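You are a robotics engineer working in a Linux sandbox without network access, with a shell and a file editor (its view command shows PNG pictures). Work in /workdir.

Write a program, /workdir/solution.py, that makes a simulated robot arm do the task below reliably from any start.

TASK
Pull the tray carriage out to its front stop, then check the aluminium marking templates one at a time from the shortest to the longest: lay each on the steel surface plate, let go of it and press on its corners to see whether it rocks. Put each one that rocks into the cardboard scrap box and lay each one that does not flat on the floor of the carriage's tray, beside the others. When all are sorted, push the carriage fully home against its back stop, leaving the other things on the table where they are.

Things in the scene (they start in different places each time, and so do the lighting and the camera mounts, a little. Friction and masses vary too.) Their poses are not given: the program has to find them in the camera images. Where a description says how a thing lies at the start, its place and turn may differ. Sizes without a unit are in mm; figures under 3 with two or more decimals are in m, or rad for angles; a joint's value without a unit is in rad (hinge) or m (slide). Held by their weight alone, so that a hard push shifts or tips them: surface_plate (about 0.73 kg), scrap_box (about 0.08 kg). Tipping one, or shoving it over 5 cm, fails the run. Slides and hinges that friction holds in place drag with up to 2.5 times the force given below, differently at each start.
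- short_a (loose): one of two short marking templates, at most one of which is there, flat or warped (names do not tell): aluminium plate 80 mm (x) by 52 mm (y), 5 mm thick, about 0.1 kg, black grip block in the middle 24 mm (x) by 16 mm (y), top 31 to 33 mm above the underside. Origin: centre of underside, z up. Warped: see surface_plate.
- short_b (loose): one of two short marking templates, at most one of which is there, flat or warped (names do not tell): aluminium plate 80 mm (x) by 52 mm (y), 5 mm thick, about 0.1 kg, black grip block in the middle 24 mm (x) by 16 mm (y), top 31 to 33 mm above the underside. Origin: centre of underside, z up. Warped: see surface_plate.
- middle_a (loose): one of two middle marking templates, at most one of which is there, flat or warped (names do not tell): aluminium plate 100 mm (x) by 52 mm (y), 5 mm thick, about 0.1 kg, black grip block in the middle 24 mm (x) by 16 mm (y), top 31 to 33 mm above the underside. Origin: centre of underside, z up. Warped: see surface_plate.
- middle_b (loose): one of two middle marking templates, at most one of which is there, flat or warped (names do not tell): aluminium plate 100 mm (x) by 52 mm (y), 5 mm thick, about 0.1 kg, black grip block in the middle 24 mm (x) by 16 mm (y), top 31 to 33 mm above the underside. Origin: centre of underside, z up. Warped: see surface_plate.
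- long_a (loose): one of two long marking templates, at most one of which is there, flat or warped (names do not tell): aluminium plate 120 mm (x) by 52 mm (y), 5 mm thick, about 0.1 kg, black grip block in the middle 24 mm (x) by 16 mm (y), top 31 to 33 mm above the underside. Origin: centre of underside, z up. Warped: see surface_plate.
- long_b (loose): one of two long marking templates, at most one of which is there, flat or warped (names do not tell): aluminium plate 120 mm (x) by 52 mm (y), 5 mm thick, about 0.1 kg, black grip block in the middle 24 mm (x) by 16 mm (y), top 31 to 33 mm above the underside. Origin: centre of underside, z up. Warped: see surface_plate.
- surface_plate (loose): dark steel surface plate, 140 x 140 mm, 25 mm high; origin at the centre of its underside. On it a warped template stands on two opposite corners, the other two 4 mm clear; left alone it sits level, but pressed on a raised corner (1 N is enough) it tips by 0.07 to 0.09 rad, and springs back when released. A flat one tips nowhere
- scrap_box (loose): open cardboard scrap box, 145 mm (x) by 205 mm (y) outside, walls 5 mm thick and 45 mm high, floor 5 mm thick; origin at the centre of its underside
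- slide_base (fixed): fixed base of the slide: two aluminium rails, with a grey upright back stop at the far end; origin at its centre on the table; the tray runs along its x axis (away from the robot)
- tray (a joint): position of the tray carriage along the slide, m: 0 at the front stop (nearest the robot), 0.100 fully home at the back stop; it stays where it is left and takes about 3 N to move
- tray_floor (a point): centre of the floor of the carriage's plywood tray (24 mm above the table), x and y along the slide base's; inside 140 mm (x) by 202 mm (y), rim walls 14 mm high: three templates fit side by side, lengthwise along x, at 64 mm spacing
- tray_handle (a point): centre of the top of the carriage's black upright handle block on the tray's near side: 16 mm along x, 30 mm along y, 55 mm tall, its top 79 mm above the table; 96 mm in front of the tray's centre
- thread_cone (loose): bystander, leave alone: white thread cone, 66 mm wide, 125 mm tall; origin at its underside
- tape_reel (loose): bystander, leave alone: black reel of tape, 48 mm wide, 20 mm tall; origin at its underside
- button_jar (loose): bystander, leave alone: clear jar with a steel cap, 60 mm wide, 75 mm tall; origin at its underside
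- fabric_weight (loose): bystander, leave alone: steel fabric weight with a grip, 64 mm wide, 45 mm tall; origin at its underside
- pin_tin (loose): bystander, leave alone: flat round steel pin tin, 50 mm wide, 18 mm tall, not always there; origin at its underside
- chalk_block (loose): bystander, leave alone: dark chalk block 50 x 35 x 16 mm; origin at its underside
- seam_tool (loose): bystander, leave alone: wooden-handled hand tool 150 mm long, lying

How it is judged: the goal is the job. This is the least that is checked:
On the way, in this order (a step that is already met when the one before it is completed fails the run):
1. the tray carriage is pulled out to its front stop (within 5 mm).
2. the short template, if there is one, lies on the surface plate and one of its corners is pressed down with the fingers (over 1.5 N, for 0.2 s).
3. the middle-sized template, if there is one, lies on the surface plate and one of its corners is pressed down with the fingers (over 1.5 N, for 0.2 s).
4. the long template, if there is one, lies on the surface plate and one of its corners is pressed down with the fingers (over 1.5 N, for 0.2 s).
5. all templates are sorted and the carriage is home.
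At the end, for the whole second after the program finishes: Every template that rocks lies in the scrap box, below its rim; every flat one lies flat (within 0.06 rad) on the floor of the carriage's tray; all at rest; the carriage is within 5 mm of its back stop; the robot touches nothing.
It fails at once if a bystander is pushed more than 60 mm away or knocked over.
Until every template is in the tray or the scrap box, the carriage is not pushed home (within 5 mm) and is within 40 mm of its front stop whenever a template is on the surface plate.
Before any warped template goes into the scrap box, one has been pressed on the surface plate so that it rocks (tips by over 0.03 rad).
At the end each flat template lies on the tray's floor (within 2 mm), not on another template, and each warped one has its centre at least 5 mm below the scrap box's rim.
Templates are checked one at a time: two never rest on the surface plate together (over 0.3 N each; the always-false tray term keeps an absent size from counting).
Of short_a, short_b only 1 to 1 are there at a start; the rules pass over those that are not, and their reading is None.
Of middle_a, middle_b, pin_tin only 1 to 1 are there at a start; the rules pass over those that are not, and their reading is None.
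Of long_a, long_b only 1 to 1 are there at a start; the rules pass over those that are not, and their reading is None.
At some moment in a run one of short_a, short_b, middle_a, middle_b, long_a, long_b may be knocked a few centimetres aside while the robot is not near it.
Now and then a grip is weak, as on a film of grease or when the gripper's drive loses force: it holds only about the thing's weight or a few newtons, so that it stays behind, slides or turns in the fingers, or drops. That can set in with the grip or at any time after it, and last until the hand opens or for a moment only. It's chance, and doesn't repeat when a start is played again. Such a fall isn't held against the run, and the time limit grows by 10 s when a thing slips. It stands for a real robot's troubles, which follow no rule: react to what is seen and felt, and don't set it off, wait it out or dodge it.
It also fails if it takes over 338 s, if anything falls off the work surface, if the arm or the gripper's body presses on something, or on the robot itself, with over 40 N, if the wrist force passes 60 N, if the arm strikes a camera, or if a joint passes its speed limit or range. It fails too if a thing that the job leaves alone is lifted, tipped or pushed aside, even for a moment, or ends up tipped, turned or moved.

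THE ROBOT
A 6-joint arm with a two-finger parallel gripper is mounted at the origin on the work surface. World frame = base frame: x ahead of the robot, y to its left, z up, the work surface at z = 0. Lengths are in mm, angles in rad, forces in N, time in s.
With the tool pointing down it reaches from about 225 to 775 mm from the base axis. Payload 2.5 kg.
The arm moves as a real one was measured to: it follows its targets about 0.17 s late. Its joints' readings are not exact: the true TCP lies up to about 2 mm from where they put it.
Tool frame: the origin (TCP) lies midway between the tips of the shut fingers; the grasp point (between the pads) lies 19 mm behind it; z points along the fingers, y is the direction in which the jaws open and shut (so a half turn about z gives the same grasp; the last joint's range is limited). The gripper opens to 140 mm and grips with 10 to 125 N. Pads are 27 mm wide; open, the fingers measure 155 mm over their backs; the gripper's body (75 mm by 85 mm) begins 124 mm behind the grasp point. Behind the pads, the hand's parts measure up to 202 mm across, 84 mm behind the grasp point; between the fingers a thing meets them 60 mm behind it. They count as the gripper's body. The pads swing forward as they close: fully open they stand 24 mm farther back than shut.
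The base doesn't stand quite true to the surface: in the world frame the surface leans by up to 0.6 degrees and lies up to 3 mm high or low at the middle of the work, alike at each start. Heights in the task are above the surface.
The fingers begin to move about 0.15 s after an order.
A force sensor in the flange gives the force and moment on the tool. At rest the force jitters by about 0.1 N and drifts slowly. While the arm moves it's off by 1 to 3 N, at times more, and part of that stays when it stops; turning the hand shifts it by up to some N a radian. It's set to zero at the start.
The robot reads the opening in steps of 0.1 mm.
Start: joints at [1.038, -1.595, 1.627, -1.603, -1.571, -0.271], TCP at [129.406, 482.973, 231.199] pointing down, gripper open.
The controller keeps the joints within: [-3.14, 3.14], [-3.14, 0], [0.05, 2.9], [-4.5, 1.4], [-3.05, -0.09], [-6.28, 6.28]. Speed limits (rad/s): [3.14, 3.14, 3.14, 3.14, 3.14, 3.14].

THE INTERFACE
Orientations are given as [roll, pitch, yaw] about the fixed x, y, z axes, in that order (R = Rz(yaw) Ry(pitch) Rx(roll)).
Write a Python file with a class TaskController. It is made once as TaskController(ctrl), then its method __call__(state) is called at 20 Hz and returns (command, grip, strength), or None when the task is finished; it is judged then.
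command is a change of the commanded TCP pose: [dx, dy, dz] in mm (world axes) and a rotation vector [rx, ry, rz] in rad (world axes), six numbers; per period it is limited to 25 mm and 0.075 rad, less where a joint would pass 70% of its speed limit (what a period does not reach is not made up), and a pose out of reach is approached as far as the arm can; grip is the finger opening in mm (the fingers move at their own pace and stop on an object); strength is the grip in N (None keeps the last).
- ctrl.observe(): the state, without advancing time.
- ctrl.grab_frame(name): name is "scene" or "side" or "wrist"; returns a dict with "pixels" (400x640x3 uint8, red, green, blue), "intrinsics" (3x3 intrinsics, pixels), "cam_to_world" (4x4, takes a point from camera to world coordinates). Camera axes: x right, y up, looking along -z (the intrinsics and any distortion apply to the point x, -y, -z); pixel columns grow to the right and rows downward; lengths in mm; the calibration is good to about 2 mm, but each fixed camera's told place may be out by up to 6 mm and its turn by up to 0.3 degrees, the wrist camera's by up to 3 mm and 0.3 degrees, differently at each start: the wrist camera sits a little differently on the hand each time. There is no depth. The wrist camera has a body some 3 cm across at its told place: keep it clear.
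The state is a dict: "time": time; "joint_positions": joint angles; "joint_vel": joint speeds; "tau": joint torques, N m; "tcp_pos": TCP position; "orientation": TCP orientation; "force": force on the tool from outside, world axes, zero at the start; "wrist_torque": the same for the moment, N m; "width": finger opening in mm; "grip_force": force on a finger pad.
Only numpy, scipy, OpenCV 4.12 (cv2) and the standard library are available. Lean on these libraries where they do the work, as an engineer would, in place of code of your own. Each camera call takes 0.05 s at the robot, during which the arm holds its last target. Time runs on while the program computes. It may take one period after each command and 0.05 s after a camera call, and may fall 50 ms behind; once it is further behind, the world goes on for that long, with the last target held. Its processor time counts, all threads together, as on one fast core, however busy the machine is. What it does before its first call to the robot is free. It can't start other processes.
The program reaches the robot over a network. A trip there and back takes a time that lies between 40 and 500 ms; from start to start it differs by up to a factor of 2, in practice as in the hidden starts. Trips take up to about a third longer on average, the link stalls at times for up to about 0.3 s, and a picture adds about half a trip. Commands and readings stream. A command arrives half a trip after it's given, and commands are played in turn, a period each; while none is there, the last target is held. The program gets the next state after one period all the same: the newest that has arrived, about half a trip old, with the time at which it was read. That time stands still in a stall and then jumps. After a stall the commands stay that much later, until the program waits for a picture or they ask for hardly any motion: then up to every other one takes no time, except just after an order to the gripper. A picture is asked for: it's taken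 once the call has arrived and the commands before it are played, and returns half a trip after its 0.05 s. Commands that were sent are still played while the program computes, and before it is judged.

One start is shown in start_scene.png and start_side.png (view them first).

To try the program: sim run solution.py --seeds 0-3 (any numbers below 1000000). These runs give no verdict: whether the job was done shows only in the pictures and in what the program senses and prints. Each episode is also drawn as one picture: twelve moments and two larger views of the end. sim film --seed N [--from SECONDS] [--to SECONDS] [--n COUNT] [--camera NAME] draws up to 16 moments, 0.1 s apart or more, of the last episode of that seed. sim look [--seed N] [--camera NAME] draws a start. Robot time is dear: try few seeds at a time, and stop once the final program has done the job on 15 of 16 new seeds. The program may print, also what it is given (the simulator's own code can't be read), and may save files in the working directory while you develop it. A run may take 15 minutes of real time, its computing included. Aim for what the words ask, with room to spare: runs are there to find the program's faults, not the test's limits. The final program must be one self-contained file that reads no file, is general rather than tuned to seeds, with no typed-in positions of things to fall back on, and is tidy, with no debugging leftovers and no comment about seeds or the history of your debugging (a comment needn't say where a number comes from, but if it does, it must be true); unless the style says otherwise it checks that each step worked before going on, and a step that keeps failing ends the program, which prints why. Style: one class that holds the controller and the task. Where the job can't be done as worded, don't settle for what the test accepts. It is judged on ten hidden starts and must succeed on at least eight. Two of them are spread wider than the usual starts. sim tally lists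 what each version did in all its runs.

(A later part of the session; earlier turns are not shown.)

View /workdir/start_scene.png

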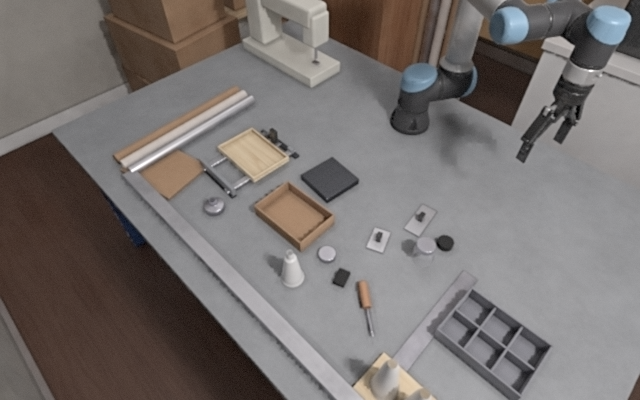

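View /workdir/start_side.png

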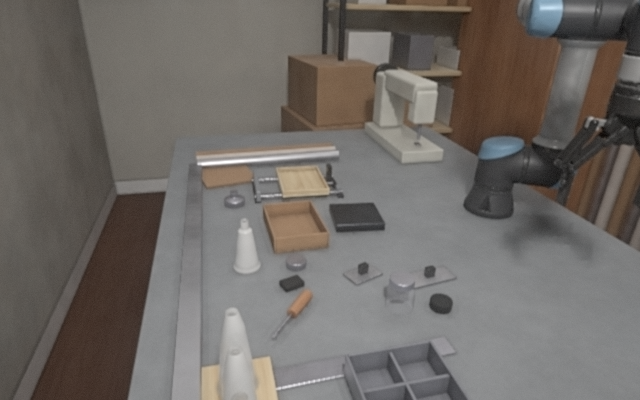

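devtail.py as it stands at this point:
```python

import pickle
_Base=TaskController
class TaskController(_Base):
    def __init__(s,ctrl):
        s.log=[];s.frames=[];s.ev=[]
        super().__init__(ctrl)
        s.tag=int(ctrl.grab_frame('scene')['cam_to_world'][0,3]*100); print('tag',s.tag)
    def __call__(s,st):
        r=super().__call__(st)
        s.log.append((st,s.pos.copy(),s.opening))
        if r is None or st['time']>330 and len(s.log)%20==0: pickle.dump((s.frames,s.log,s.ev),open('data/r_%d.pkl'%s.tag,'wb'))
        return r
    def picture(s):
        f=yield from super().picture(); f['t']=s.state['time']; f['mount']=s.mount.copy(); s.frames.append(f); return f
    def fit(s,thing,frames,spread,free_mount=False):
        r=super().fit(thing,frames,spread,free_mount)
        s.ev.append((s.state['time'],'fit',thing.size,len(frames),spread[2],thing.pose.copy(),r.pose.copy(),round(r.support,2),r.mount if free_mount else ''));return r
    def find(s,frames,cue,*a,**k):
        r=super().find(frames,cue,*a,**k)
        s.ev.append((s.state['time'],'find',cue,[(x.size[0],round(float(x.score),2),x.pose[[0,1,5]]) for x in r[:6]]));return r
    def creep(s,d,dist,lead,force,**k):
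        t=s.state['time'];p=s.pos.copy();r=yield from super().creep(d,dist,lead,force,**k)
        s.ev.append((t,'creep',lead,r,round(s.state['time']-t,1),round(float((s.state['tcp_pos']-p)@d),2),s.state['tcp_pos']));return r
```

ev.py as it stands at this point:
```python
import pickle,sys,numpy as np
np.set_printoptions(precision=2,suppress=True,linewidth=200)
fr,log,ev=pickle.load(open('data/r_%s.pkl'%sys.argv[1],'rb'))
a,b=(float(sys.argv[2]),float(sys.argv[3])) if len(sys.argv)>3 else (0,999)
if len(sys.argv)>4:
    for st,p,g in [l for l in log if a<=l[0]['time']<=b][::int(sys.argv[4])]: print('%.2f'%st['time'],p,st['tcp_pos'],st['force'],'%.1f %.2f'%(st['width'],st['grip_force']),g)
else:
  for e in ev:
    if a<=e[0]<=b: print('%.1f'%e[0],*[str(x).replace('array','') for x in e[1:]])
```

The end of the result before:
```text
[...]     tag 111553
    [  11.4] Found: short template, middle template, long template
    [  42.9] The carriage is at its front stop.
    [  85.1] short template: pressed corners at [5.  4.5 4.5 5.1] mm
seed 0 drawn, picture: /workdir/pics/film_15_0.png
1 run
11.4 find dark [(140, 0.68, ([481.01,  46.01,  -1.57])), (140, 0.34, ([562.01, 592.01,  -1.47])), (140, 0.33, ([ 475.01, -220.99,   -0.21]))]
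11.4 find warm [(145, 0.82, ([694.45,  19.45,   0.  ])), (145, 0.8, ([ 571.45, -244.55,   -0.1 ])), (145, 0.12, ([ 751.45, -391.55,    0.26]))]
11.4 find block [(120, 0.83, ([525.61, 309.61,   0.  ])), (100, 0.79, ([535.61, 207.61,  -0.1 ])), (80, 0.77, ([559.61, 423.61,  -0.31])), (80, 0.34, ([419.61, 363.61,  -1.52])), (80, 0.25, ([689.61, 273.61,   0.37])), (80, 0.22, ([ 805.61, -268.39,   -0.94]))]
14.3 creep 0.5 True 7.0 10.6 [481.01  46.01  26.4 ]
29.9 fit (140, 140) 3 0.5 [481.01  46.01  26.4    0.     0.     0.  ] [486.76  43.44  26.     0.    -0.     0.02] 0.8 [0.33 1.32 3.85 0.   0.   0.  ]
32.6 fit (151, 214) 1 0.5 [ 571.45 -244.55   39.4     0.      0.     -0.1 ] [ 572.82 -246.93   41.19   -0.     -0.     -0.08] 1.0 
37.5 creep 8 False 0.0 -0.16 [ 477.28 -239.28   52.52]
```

```bash
cd /workdir; sim film --seed 0 --from 88 --to 98.8 --n 12 --camera wrist
```

View /workdir/pics/film_15_0.png

```text
picture: /workdir/pics/part_0_0.png
```

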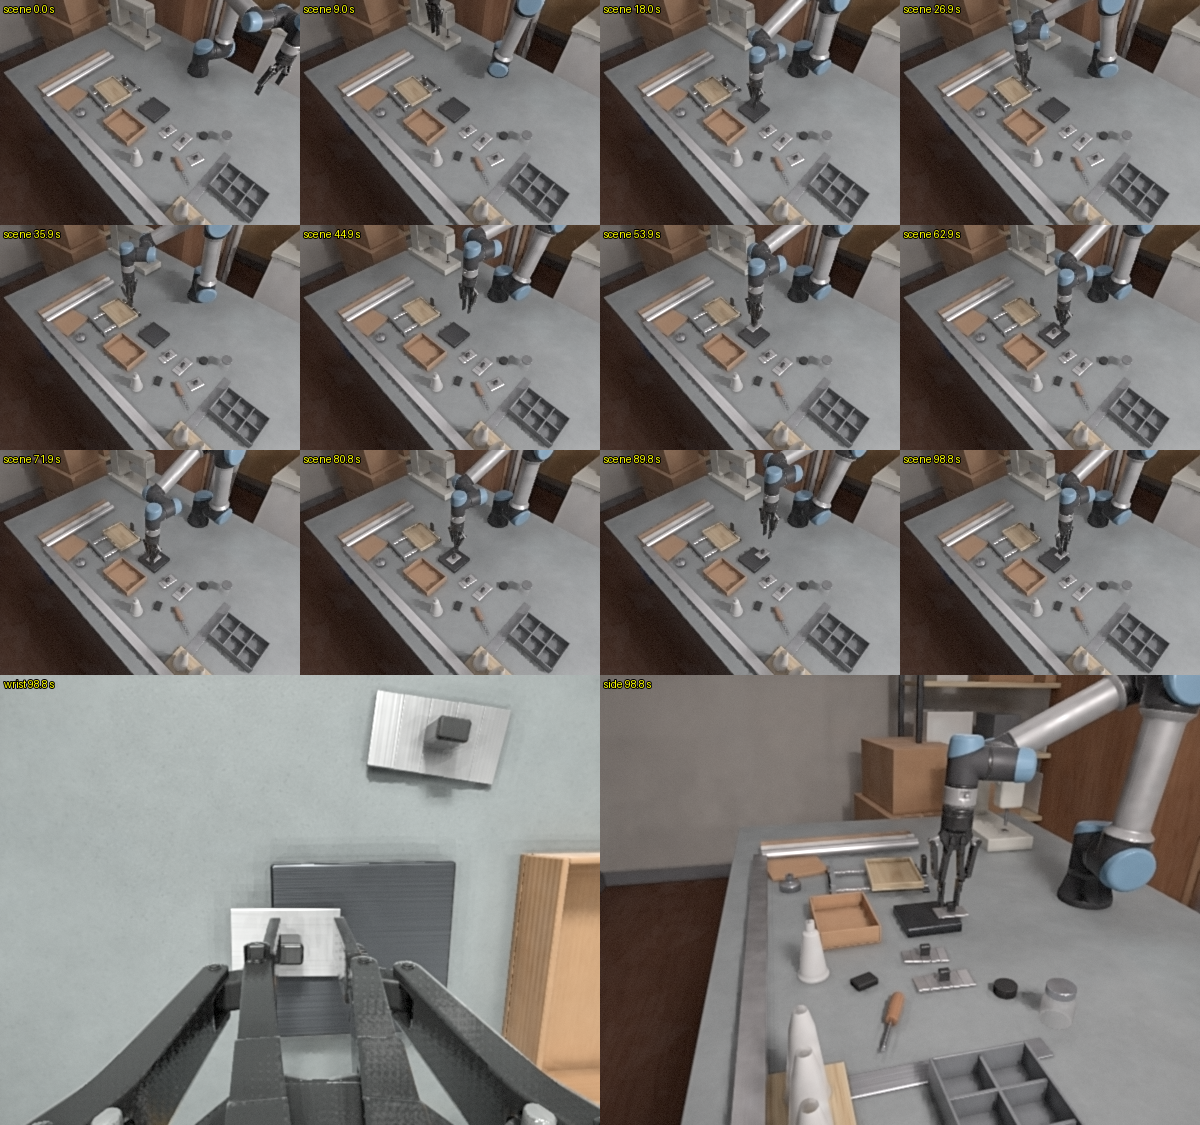

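```bash
cd /workdir; python3 - <<'E'
s=open('devtail.py').read()
s=s.replace("""        if r is None or st['time']>330 and len(s.log)%20==0: pickle.dump((s.frames,s.log,s.ev),open('data/r_%d.pkl'%s.tag,'wb'))
""","""        if r is None or len(s.log)>=4:
            pickle.dump((s.frames,s.log,s.ev),s.out);s.out.flush();s.log=[];s.frames=[];s.ev=[]
""").replace("print('tag',s.tag)","print('tag',s.tag); s.out=open('data/r_%d.pkl'%s.tag,'wb')")
open('devtail.py','w').write(s)
open('ld.py','w').write('''import pickle
def load(tag):
    o=([],[],[]);f=open('data/r_%s.pkl'%tag,'rb')
    while 1:
        try: r=pickle.load(f)
        except Exception: return o
        for a,b in zip(o,r): a+=b
''')
s=open('ev.py').read().replace("fr,log,ev=pickle.load(open('data/r_%s.pkl'%sys.argv[1],'rb'))","from ld import load\nfr,log,ev=load(sys.argv[1])")
open('ev.py','w').write(s)
open('fr.py','w').write('''import sys,cv2,numpy as np
from ld import load
fr,log,ev=load(sys.argv[1]);a,b=map(float,sys.argv[2:4])
im=[cv2.putText(f['pixels'][...,::-1].copy(),'%.1f'%f['t'],(5,390),0,.7,(0,255,255),2) for f in fr if a<=f['t']<=b][:15]
while len(im)%3: im.append(im[0]*0)
cv2.imwrite('m.png',np.vstack([np.hstack(im[i:i+3]) for i in range(0,len(im),3)]))
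''')
E
cat solution.py devtail.py > dev.py; sim run dev.py --seeds 0;  python3 ev.py 111553; python3 fr.py 111553 44 100
```

View /workdir/m.png

```text
seed 0: ran (309.5 s, 7.36 s of it while the program computed)
  peaks (forces smoothed over 0.04 s; joint_speed as a share of its limit): {'wrist_N': 26.24, 'joint_speed': 0.45}
  printed:
    tag 111553
    [  11.4] Found: short template, middle template, long template
    [  44.1] The carriage is at its front stop.
    [  89.0] short template: pressed corners at [5.  4.5 4.6 5.1] mm
    [ 101.3] The short template is not where it was seen.
    [ 130.3] The short template lies in the tray.
    [ 168.7] middle template: pressed corners at [5.1 4.7 4.7 5.5] mm
    [ 186.2] The middle template lies in the tray.
    [ 239.4] long template: pressed corners at [5.2 4.5 4.6 5.5] mm
    [ 256.3] The long template lies in the tray.
    [ 308.1] Stopped: a guarded move made no headway
seed 0 drawn, picture: /workdir/pics/film_16_0.png
1 run
11.4 find dark [(140, 0.68, ([481.01,  46.01,  -1.57])), (140, 0.34, ([562.01, 592.01,  -1.47])), (140, 0.33, ([ 475.01, -220.99,   -0.21]))]
11.4 find warm [(145, 0.82, ([694.45,  19.45,   0.  ])), (145, 0.8, ([ 571.45, -244.55,   -0.1 ])), (145, 0.12, ([ 751.45, -391.55,    0.26]))]
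11.4 find block [(120, 0.83, ([525.61, 309.61,   0.  ])), (100, 0.79, ([535.61, 207.61,  -0.1 ])), (80, 0.77, ([559.61, 423.61,  -0.31])), (80, 0.34, ([419.61, 363.61,  -1.52])), (80, 0.25, ([689.61, 273.61,   0.37])), (80, 0.22, ([ 805.61, -268.39,   -0.94]))]
14.5 creep 0.7 True 3.4 6.63 [481.03  46.02  26.37]
20.2 fit (151, 214) 1 0.5 [ 571.45 -244.55   39.37    0.      0.     -0.1 ] [ 569.77 -246.66   38.81    0.      0.     -0.08] 1.0 
22.7 fit (151, 214) 2 10.0 [ 569.77 -246.66   39.37    0.      0.     -0.08] [ 573.25 -246.71   38.55   -0.      0.     -0.08] 1.0 [-0.01  2.71  0.36  0.   -0.    0.  ]
26.7 creep 8 False 0.0 0.1 [ 477.45 -238.99   52.46]
26.7 creep 2.5 True 13.6 64.9 [ 412.86 -233.93   52.93]
44.1 fit (151, 214) 1 0.5 [ 508.37 -241.63   39.37    0.      0.     -0.08] [ 509.16 -241.74   39.1    -0.      0.     -0.08] 1.0 
46.0 fit (140, 140) 1 0.5 [481.01  46.01  26.37   0.     0.     0.  ] [487.2   43.99  24.66   0.     0.     0.02] 0.89 
48.1 find block [(80, 0.78, ([562.22, 420.22,  -0.31]))]
48.1 fit (80, 52) 1 10.0 [562.22 420.22   5.     0.     0.    -0.31] [561.86 420.7    5.77  -0.     0.    -0.31] 1.0 
48.1 fit (80, 52) 1 0.5 [561.86 420.7    6.37  -0.     0.    -0.31] [561.89 420.72   6.3   -0.     0.    -0.31] 1.0 
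50.1 fit (80, 52) 1 0.5 [561.89 420.72   6.37   0.     0.    -0.31] [562.8  419.97   6.46  -0.    -0.    -0.31] 1.0 
55.8 creep 4 False 1.9 20.87 [487.11  44.01  41.5 ]
57.7 creep 0.7 False 4.0 7.83 [487.3   43.98  33.54]
64.4 find block [(80, 0.95, ([487.81,  44.6 ,   0.  ]))]
64.4 fit (80, 52) 1 10.0 [487.81  44.6   31.37   0.     0.     0.  ] [487.76  45.13  35.92  -0.     0.     0.02] 1.0 
64.4 fit (80, 52) 1 0.5 [487.76  45.13  31.37  -0.     0.     0.02] [488.03  44.76  31.78  -0.     0.     0.03] 0.92 
67.1 creep 0.6 True 3.8 5.9 [445.11  66.16  31.47]
72.7 creep 0.6 True 4.2 6.45 [530.07  68.32  30.92]
78.5 creep 0.6 True 4.2 6.36 [531.17  23.37  31.01]
84.6 creep 0.6 True 3.7 5.81 [446.24  21.14  31.56]
91.3 fit (151, 214) 1 0.5 [ 509.16 -241.74   39.37    0.      0.     -0.08] [ 509.1  -241.75   39.04   -0.      0.     -0.08] 1.0 
93.3 find block [(100, 0.18, ([448.64,  13.37,  -1.31])), (100, 0.11, ([458.64,  55.37,   0.1 ]))]
93.3 find block [(80, 0.33, ([437.32,  42.05,  -1.47])), (80, 0.08, ([551.32, 168.05,   1.41])), (80, 0.05, ([557.32, 114.05,   0.89])), (80, 0.05, ([507.32, 110.05,  -0.58])), (80, 0.05, ([535.32,  76.05,   1.15])), (80, 0.04, ([545.32, -11.95,   0.79]))]
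94.5 find block [(80, 0.97, ([423.93,  54.66,   0.  ]))]
94.5 fit (80, 52) 1 10.0 [423.93  54.66  31.37   0.     0.     0.  ] [424.3   54.81  35.5    0.     0.    -0.01] 1.0 
97.3 fit (80, 52) 3 20.0 [437.32  42.05   9.37   0.     0.    -1.47] [438.77  42.32  25.64   0.04   0.15  -1.56] 0.64 
97.3 fit (80, 52) 3 20.0 [437.32  42.05   9.37   0.3    0.    -1.47] [438.83  42.74  23.83   0.06   0.21  -1.55] 0.63 
97.3 fit (80, 52) 3 20.0 [437.32  42.05   9.37  -0.3    0.    -1.47] [438.74  41.84  30.89  -0.03   0.01  -1.56] 0.64 
97.3 fit (80, 52) 3 20.0 [437.32  42.05   9.37   0.     0.3   -1.47] [438.85  42.75  23.72   0.05   0.22  -1.55] 0.64 
97.3 fit (80, 52) 3 20.0 [437.32  42.05   9.37   0.    -0.3   -1.47] [438.74  41.88  30.01  -0.01   0.03  -1.56] 0.63 
97.3 fit (80, 52) 3 20.0 [437.32  42.05  23.37   0.     0.    -1.47] [438.73  41.88  30.23  -0.02   0.03  -1.56] 0.64 
97.3 fit (80, 52) 3 20.0 [437.32  42.05  23.37   0.3    0.    -1.47] [438.74  42.12  27.12   0.03   0.11  -1.56] 0.63 
97.3 fit (80, 52) 3 20.0 [437.32  42.05  23.37  -0.3    0.    -1.47] [438.73  41.85  30.32  -0.02   0.03  -1.56] 0.64 
97.3 fit (80, 52) 3 20.0 [437.32  42.05  23.37   0.     0.3   -1.47] [438.84  42.75  23.72   0.05   0.22  -1.55] 0.64 
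97.3 fit (80, 52) 3 20.0 [437.32  42.05  23.37   0.    -0.3   -1.47] [438.71  41.82  31.68  -0.03  -0.01  -1.56] 0.64 
97.3 fit (80, 52) 3 20.0 [437.32  42.05  37.37   0.     0.    -1.47] [438.71  41.81  31.28  -0.03   0.    -1.56] 0.63 
97.3 fit (80, 52) 3 20.0 [437.32  42.05  37.37   0.3    0.    -1.47] [438.67  41.81  31.37  -0.02   0.    -1.56] 0.63 
97.3 fit (80, 52) 3 20.0 [437.32  42.05  37.37  -0.3    0.    -1.47] [438.7   41.81  31.47  -0.03   0.    -1.56] 0.63 
97.3 fit (80, 52) 3 20.0 [437.32  42.05  37.37   0.     0.3   -1.47] [438.75  41.84  29.82  -0.02   0.04  -1.56] 0.65 
97.3 fit (80, 52) 3 20.0 [437.32  42.05  37.37   0.    -0.3   -1.47] [438.69  41.84  30.9   -0.01   0.01  -1.56] 0.64 
101.3 fit (80, 52) 1 0.5 [438.75  41.84  29.82  -0.02   0.04  -1.56] [438.52  44.74  29.78  -0.02   0.04  -1.53] 0.3 
104.3 find block [(80, 0.95, ([423.36,  54.45,   0.  ]))]
104.3 fit (80, 52) 1 10.0 [423.36  54.45  29.82   0.     0.     0.  ] [424.36  54.78  35.27   0.     0.    -0.  ] 1.0 
104.3 find block [(80, 0.97, ([424.05,  55.14,   0.  ])), (80, 0.25, ([442.05,   9.14,  -1.41])), (80, 0.04, ([484.05, 107.14,   0.89])), (80, 0.02, ([522.05, 107.14,   0.68])), (80, 0.02, ([522.05, -10.86,  -0.89]))]
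105.3 find block [(80, 0.97, ([424.66,  55.75,   0.  ]))]
105.3 fit (80, 52) 1 10.0 [424.66  55.75  29.82   0.     0.     0.  ] [424.28  54.78  33.82  -0.     0.     0.  ] 1.0 
108.0 fit (80, 52) 3 20.0 [424.05  55.14   9.37   0.     0.     0.  ] [424.45  55.26  33.32  -0.02   0.02   0.  ] 0.9 
108.0 fit (80, 52) 3 20.0 [424.05  55.14   9.37   0.3    0.     0.  ] [424.45  55.17  33.34  -0.01   0.02   0.  ] 0.9 
108.0 fit (80, 52) 3 20.0 [424.05  55.14   9.37  -0.3    0.     0.  ] [424.47  55.19  33.22  -0.02   0.02   0.  ] 0.9 
108.0 fit (80, 52) 3 20.0 [424.05  55.14   9.37   0.     0.3    0.  ] [424.43  55.27  33.09  -0.02   0.03   0.  ] 0.9 
108.0 fit (80, 52) 3 20.0 [424.05  55.14   9.37   0.    -0.3    0.  ] [424.37  55.21  33.26  -0.02   0.     0.  ] 0.9 
108.0 fit (80, 52) 3 20.0 [424.05  55.14  23.37   0.     0.     0.  ] [424.41  55.24  33.19  -0.02   0.01   0.  ] 0.9 
108.0 fit (80, 52) 3 20.0 [424.05  55.14  23.37   0.3    0.     0.  ] [424.44  55.2   33.14  -0.01   0.01   0.  ] 0.9 
108.0 fit (80, 52) 3 20.0 [424.05  55.14  23.37  -0.3    0.     0.  ] [424.42  55.29  33.25  -0.02   0.01   0.  ] 0.9 
108.0 fit (80, 52) 3 20.0 [424.05  55.14  23.37   0.     0.3    0.  ] [424.45  55.21  33.33  -0.02   0.01   0.  ] 0.9 
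108.0 fit (80, 52) 3 20.0 [424.05  55.14  23.37   0.    -0.3    0.  ] [424.37  55.25  33.31  -0.02   0.01   0.  ] 0.9 
108.0 fit (80, 52) 3 20.0 [424.05  55.14  37.37   0.     0.     0.  ] [424.42  55.2   33.27  -0.02   0.01   0.  ] 0.91 
108.0 fit (80, 52) 3 20.0 [424.05  55.14  37.37   0.3    0.     0.  ] [424.42  55.18  33.35  -0.01   0.01   0.  ] 0.9 
108.0 fit (80, 52) 3 20.0 [424.05  55.14  37.37  -0.3    0.     0.  ] [424.43  55.27  33.26  -0.02   0.01   0.  ] 0.9 
108.0 fit (80, 52) 3 20.0 [424.05  55.14  37.37   0.     0.3    0.  ] [424.46  55.27  33.24  -0.02   0.02   0.  ] 0.9 
108.0 fit (80, 52) 3 20.0 [424.05  55.14  37.37   0.    -0.3    0.  ] [424.4   55.24  33.31  -0.02   0.01  -0.  ] 0.9 
111.2 fit (151, 214) 1 0.5 [ 509.1  -241.75   39.37    0.      0.     -0.08] [ 509.13 -241.77   38.94    0.     -0.     -0.08] 1.0 
113.1 find block [(80, 0.97, ([425.02,  55.81,   0.  ]))]
113.1 fit (80, 52) 1 10.0 [425.02  55.81  33.27   0.     0.     0.  ] [424.03  54.93  35.32  -0.     0.     0.  ] 1.0 
113.1 find block [(80, 0.96, ([423.71,  54.5 ,   0.  ])), (80, 0.3, ([439.71,  18.5 ,  -1.57])), (80, 0.07, ([497.71, 178.5 ,  -1.36])), (80, 0.04, ([507.71,  68.5 ,   0.63])), (80, 0.04, ([509.71,  24.5 ,  -0.68])), (80, 0.03, ([509.71, -13.5 ,   0.79]))]
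113.8 find block [(80, 0.98, ([424.32,  55.11,   0.  ]))]
113.8 fit (80, 52) 1 10.0 [424.32  55.11  33.27   0.     0.     0.  ] [424.14  54.93  35.3   -0.     0.    -0.  ] 1.0 
116.5 fit (80, 52) 3 20.0 [423.71  54.5    9.37   0.     0.     0.  ] [424.35  55.27  33.23  -0.03   0.01   0.  ] 0.9 
116.5 fit (80, 52) 3 20.0 [423.71  54.5    9.37   0.3    0.     0.  ] [424.38  55.25  33.32  -0.02   0.01   0.  ] 0.9 
116.5 fit (80, 52) 3 20.0 [423.71  54.5    9.37  -0.3    0.     0.  ] [424.35  55.31  33.28  -0.03   0.01   0.  ] 0.87 
116.5 fit (80, 52) 3 20.0 [423.71  54.5    9.37   0.     0.3    0.  ] [424.39  55.3   33.15  -0.03   0.03   0.  ] 0.9 
116.5 fit (80, 52) 3 20.0 [423.71  54.5    9.37   0.    -0.3    0.  ] [424.36  55.25  33.24  -0.02   0.     0.  ] 0.9 
116.5 fit (80, 52) 3 20.0 [423.71  54.5   23.37   0.     0.     0.  ] [424.39  55.24  33.36  -0.02   0.01   0.  ] 0.9 
116.5 fit (80, 52) 3 20.0 [423.71  54.5   23.37   0.3    0.     0.  ] [424.38  55.22  33.35  -0.02   0.01   0.  ] 0.9 
116.5 fit (80, 52) 3 20.0 [423.71  54.5   23.37  -0.3    0.     0.  ] [424.34  55.31  33.35  -0.03   0.     0.  ] 0.87 
116.5 fit (80, 52) 3 20.0 [423.71  54.5   23.37   0.     0.3    0.  ] [424.42  55.24  33.32  -0.02   0.02   0.  ] 0.9 
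116.5 fit (80, 52) 3 20.0 [423.71  54.5   23.37   0.    -0.3    0.  ] [424.35  55.25  33.37  -0.02   0.01   0.  ] 0.9 
116.5 fit (80, 52) 3 20.0 [423.71  54.5   37.37   0.     0.     0.  ] [424.36  55.22  33.33  -0.02   0.01   0.  ] 0.9 
116.5 fit (80, 52) 3 20.0 [423.71  54.5   37.37   0.3    0.     0.  ] [424.35  55.21  33.31  -0.02   0.01   0.  ] 0.9 
116.5 fit (80, 52) 3 20.0 [423.71  54.5   37.37  -0.3    0.     0.  ] [424.37  55.28  33.28  -0.03   0.01   0.  ] 0.9 
116.5 fit (80, 52) 3 20.0 [423.71  54.5   37.37   0.     0.3    0.  ] [424.43  55.29  33.35  -0.03   0.02   0.  ] 0.9 
116.5 fit (80, 52) 3 20.0 [423.71  54.5   37.37   0.    -0.3    0.  ] [424.36  55.28  33.31  -0.02   0.     0.  ] 0.9 
119.6 fit (80, 52) 1 0.5 [424.35  55.27  33.23  -0.03   0.01   0.  ] [424.49  54.38  33.34  -0.03   0.01   0.01] 1.0 
125.0 creep 4 False 1.8 20.9 [ 503.91 -305.46   40.47]
126.8 creep 0.7 True 0.8 1.41 [ 504.04 -305.55   38.95]
130.3 find block [(80, 0.87, ([ 504.6 , -304.95,   -0.1 ]))]
130.3 fit (80, 52) 1 10.0 [ 504.6  -304.95   30.37    0.      0.     -0.1 ] [ 504.15 -304.81   31.39   -0.      0.     -0.08] 1.0 
130.3 fit (80, 52) 1 0.5 [ 504.15 -304.81   30.37   -0.      0.     -0.08] [ 504.24 -304.83   30.42   -0.      0.     -0.08] 1.0 
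133.0 find block [(100, 0.91, ([540.22, 206.22,  -0.1 ]))]
133.0 fit (100, 52) 1 10.0 [540.22 206.22   5.     0.     0.    -0.1 ] [539.81 205.48   9.29  -0.     0.    -0.11] 1.0 
133.0 fit (100, 52) 1 0.5 [539.81 205.48   6.37  -0.     0.    -0.11] [540.   205.59   6.68   0.     0.    -0.12] 0.97 
134.9 fit (100, 52) 1 0.5 [540.   205.59   6.37   0.     0.    -0.12] [540.07 204.3    6.51  -0.    -0.    -0.11] 0.91 
139.5 creep 4 False 1.8 20.89 [487.1   44.02  41.47]
141.4 creep 0.7 True 1.5 3.25 [487.23  44.    38.12]
145.6 find block [(100, 0.95, ([487.81,  44.6 ,   0.  ]))]
145.6 fit (100, 52) 1 10.0 [487.81  44.6   31.37   0.     0.     0.  ] [487.66  45.02  38.76  -0.     0.     0.02] 1.0 
145.6 fit (100, 52) 1 0.5 [487.66  45.02  31.37  -0.     0.     0.02] [488.26  45.68  31.94  -0.    -0.     0.02] 0.67 
148.2 creep 0.6 True 3.4 5.71 [435.55  67.23  31.65]
153.5 creep 0.6 True 3.9 6.26 [540.49  69.14  31.11]
159.0 creep 0.6 True 3.8 6.23 [541.29  24.18  31.14]
164.7 creep 0.6 True 3.3 5.41 [436.27  22.24  31.95]
171.2 fit (151, 214) 1 0.5 [ 509.13 -241.77   39.37    0.      0.     -0.08] [ 509.17 -241.82   39.05    0.      0.     -0.08] 1.0 
171.2 find block [(80, 0.87, ([ 504.85, -304.22,   -0.1 ]))]
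171.2 fit (80, 52) 1 10.0 [ 504.85 -304.22   30.37    0.      0.     -0.1 ] [ 504.01 -304.76   30.47   -0.      0.     -0.08] 1.0 
171.2 fit (80, 52) 1 0.5 [ 504.01 -304.76   30.37   -0.      0.     -0.08] [ 504.04 -304.76   30.38   -0.      0.     -0.08] 1.0 
173.1 find block [(100, 0.94, ([488.87,  44.29,   0.  ]))]
173.1 fit (100, 52) 1 10.0 [488.87  44.29  31.37   0.     0.     0.  ] [488.36  45.09  38.35  -0.     0.     0.02] 1.0 
173.1 fit (100, 52) 1 0.5 [488.36  45.09  31.37  -0.     0.     0.02] [488.83  45.57  31.99  -0.    -0.     0.02] 0.7 
175.2 fit (100, 52) 1 0.5 [488.83  45.57  31.37   0.     0.     0.02] [488.85  45.24  31.46  -0.    -0.     0.03] 0.73 
179.8 creep 4 False 1.9 20.92 [ 509.07 -241.73   40.45]
181.8 creep 0.7 True 1.7 3.41 [ 509.24 -241.85   36.96]
186.2 find block [(100, 0.89, ([ 509.78, -241.21,   -0.1 ])), (120, 0.39, ([ 469.78, -269.21,    1.52]))]
186.2 fit (100, 52) 1 10.0 [ 509.78 -241.21   30.37    0.      0.     -0.1 ] [ 509.54 -241.13   33.98    0.      0.     -0.08] 1.0 
186.2 fit (100, 52) 1 0.5 [ 509.54 -241.13   30.37    0.      0.     -0.08] [ 509.71 -241.03   30.85    0.      0.     -0.09] 1.0 
189.2 find block [(120, 0.94, ([530.22, 308.22,   0.  ]))]
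189.2 fit (120, 52) 1 10.0 [530.22 308.22   5.     0.     0.     0.  ] [529.94 307.47   9.69  -0.     0.    -0.  ] 1.0 
189.2 fit (120, 52) 1 0.5 [529.94 307.47   6.37  -0.     0.    -0.  ] [530.14 307.45   6.71  -0.     0.    -0.01] 1.0 
191.3 fit (120, 52) 1 0.5 [530.14 307.45   6.37   0.     0.    -0.01] [530.47 306.49   6.58  -0.    -0.     0.01] 1.0 
196.4 creep 4 False 1.9 20.89 [487.09  44.03  41.47]
198.3 creep 0.7 True 1.5 3.24 [487.24  44.    38.13]
202.4 find block [(120, 0.94, ([487.81,  44.6 ,   0.  ]))]
202.4 fit (120, 52) 1 10.0 [487.81  44.6   31.37   0.     0.     0.  ] [486.44  45.12  41.53   0.     0.     0.02] 0.85 
202.4 find block [(120, 0.94, ([486.81,  45.6 ,   0.  ])), (120, 0.52, ([528.81,  13.6 ,  -1.57])), (120, 0.43, ([448.81,  13.6 ,  -1.52])), (120, 0.28, ([446.81,  65.6 ,  -1.52])), (120, 0.23, ([526.81,  71.6 ,  -1.57])), (120, 0.17, ([448.81, -44.4 ,   1.41]))]
203.1 find block [(120, 0.9, ([487.42,  46.2 ,   0.  ]))]
203.1 fit (120, 52) 1 10.0 [487.42  46.2   31.37   0.     0.     0.  ] [488.45  45.3   42.46  -0.     0.     0.02] 0.85 
206.1 fit (120, 52) 3 20.0 [486.81  45.6    9.37   0.     0.     0.  ] [487.6   45.34  35.27  -0.01   0.01   0.03] 0.85 
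206.1 fit (120, 52) 3 20.0 [486.81  45.6    9.37   0.3    0.     0.  ] [487.66  45.18  35.45   0.01   0.01   0.03] 0.85 
206.1 fit (120, 52) 3 20.0 [486.81  45.6    9.37  -0.3    0.     0.  ] [487.72  45.    35.29   0.01   0.02   0.03] 0.83 
206.1 fit (120, 52) 3 20.0 [486.81  45.6    9.37   0.     0.3    0.  ] [486.94  44.95  28.25   0.06   0.21   0.04] 0.56 
206.1 fit (120, 52) 3 20.0 [486.81  45.6    9.37   0.    -0.3    0.  ] [487.65  45.33  35.48  -0.01   0.01   0.03] 0.83 
206.1 fit (120, 52) 3 20.0 [486.81  45.6   23.37   0.     0.     0.  ] [487.64  45.33  35.54  -0.01   0.01   0.03] 0.83 
206.1 fit (120, 52) 3 20.0 [486.81  45.6   23.37   0.3    0.     0.  ] [487.66  45.32  35.52  -0.01   0.01   0.03] 0.82 
206.1 fit (120, 52) 3 20.0 [486.81  45.6   23.37  -0.3    0.     0.  ] [487.67  45.39  35.52  -0.02   0.01   0.03] 0.82 
206.1 fit (120, 52) 3 20.0 [486.81  45.6   23.37   0.     0.3    0.  ] [487.66  45.21  35.44   0.     0.01   0.03] 0.83 
206.1 fit (120, 52) 3 20.0 [486.81  45.6   23.37   0.    -0.3    0.  ] [487.65  45.28  35.59  -0.01   0.01   0.03] 0.81 
206.1 fit (120, 52) 3 20.0 [486.81  45.6   37.37   0.     0.     0.  ] [487.64  45.33  35.51  -0.01   0.01   0.03] 0.83 
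206.1 fit (120, 52) 3 20.0 [486.81  45.6   37.37   0.3    0.     0.  ] [487.68  45.31  35.56  -0.01   0.01   0.03] 0.82 
206.1 fit (120, 52) 3 20.0 [486.81  45.6   37.37  -0.3    0.     0.  ] [487.63  45.33  35.54  -0.01   0.01   0.03] 0.83 
206.1 fit (120, 52) 3 20.0 [486.81  45.6   37.37   0.     0.3    0.  ] [487.66  45.29  35.54  -0.01   0.01   0.03] 0.85 
206.1 fit (120, 52) 3 20.0 [486.81  45.6   37.37   0.    -0.3    0.  ] [487.66  45.29  35.52  -0.01   0.01   0.03] 0.83 
210.3 creep 0.6 True 5.7 9.86 [424.64  66.04  31.74]
218.0 creep 0.6 True 5.6 9.68 [549.56  69.62  31.01]
225.3 creep 0.6 True 5.7 9.92 [550.84  24.68  31.01]
233.1 creep 0.6 True 5.6 9.86 [425.86  21.06  31.98]
241.6 fit (151, 214) 1 0.5 [ 509.17 -241.82   39.37    0.      0.     -0.08] [ 509.14 -241.75   39.05    0.      0.     -0.08] 1.0 
241.6 find block [(80, 0.9, ([ 504.65, -304.15,   -0.1 ]))]
241.6 fit (80, 52) 1 10.0 [ 504.65 -304.15   30.37    0.      0.     -0.1 ] [ 504.03 -304.67   30.83   -0.      0.     -0.08] 1.0 
241.6 fit (80, 52) 1 0.5 [ 504.03 -304.67   30.37   -0.      0.     -0.08] [ 504.02 -304.69   30.39   -0.      0.     -0.08] 1.0 
241.6 find block [(100, 0.85, ([ 510.32, -240.42,   -0.1 ])), (120, 0.29, ([ 470.32, -268.42,    1.52]))]
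241.6 fit (100, 52) 1 10.0 [ 510.32 -240.42   30.37    0.      0.     -0.1 ] [ 509.52 -241.11   33.76    0.      0.     -0.08] 1.0 
241.6 fit (100, 52) 1 0.5 [ 509.52 -241.11   30.37    0.      0.     -0.08] [ 509.68 -241.06   30.86    0.      0.     -0.09] 1.0 
243.7 find block [(120, 0.96, ([488.21,  45.94,   0.  ]))]
243.7 fit (120, 52) 1 10.0 [488.21  45.94  35.27   0.     0.     0.  ] [488.13  45.13  38.13  -0.     0.     0.02] 1.0 
243.7 fit (120, 52) 1 0.5 [488.13  45.13  31.37  -0.     0.     0.02] [488.73  45.76  32.07  -0.    -0.     0.02] 0.65 
245.7 fit (120, 52) 1 0.5 [488.73  45.76  31.37   0.     0.     0.02] [488.72  44.93  31.51  -0.    -0.     0.03] 0.69 
250.1 creep 4 False 1.8 20.91 [ 514.12 -177.88   40.46]
251.9 creep 0.7 True 1.7 3.62 [ 514.27 -177.98   36.75]
256.3 find block [(120, 0.91, ([ 514.84, -177.35,   -0.1 ])), (120, 0.31, ([ 474.84, -205.35,    1.52]))]
256.3 fit (120, 52) 1 10.0 [ 514.84 -177.35   30.37    0.      0.     -0.1 ] [ 514.46 -177.09   34.98   -0.      0.     -0.08] 1.0 
256.3 fit (120, 52) 1 0.5 [ 514.46 -177.09   30.37   -0.      0.     -0.08] [ 514.52 -176.93   30.96    0.      0.     -0.09] 0.97 
257.6 fit (151, 214) 1 0.5 [ 509.14 -241.75   39.37    0.      0.     -0.08] [ 509.14 -241.78   39.15    0.      0.     -0.08] 1.0 
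257.6 find block [(80, 0.89, ([ 504.63, -304.08,   -0.1 ]))]
257.6 fit (80, 52) 1 10.0 [ 504.63 -304.08   30.37    0.      0.     -0.1 ] [ 503.99 -304.56   31.19   -0.      0.     -0.08] 1.0 
257.6 fit (80, 52) 1 0.5 [ 503.99 -304.56   30.37   -0.      0.     -0.08] [ 504.01 -304.73   30.39   -0.      0.     -0.08] 1.0 
257.6 find block [(100, 0.86, ([ 510.29, -240.46,   -0.1 ])), (120, 0.29, ([ 470.29, -270.46,    1.52]))]
257.6 fit (100, 52) 1 10.0 [ 510.29 -240.46   30.37    0.      0.     -0.1 ] [ 509.51 -241.02   33.87    0.      0.     -0.08] 1.0 
257.6 fit (100, 52) 1 0.5 [ 509.51 -241.02   30.37    0.      0.     -0.08] [ 509.69 -240.88   30.84    0.      0.     -0.09] 1.0 
257.6 find block [(120, 0.93, ([ 515.13, -176.32,   -0.1 ])), (120, 0.38, ([ 475.13, -206.32,    1.52]))]
257.6 fit (120, 52) 1 10.0 [ 515.13 -176.32   30.37    0.      0.     -0.1 ] [ 514.38 -177.79   34.94    0.      0.     -0.09] 0.94 
257.6 fit (120, 52) 1 0.5 [ 514.38 -177.79   30.37    0.      0.     -0.09] [ 514.52 -177.4    31.07    0.     -0.     -0.09] 0.79
```

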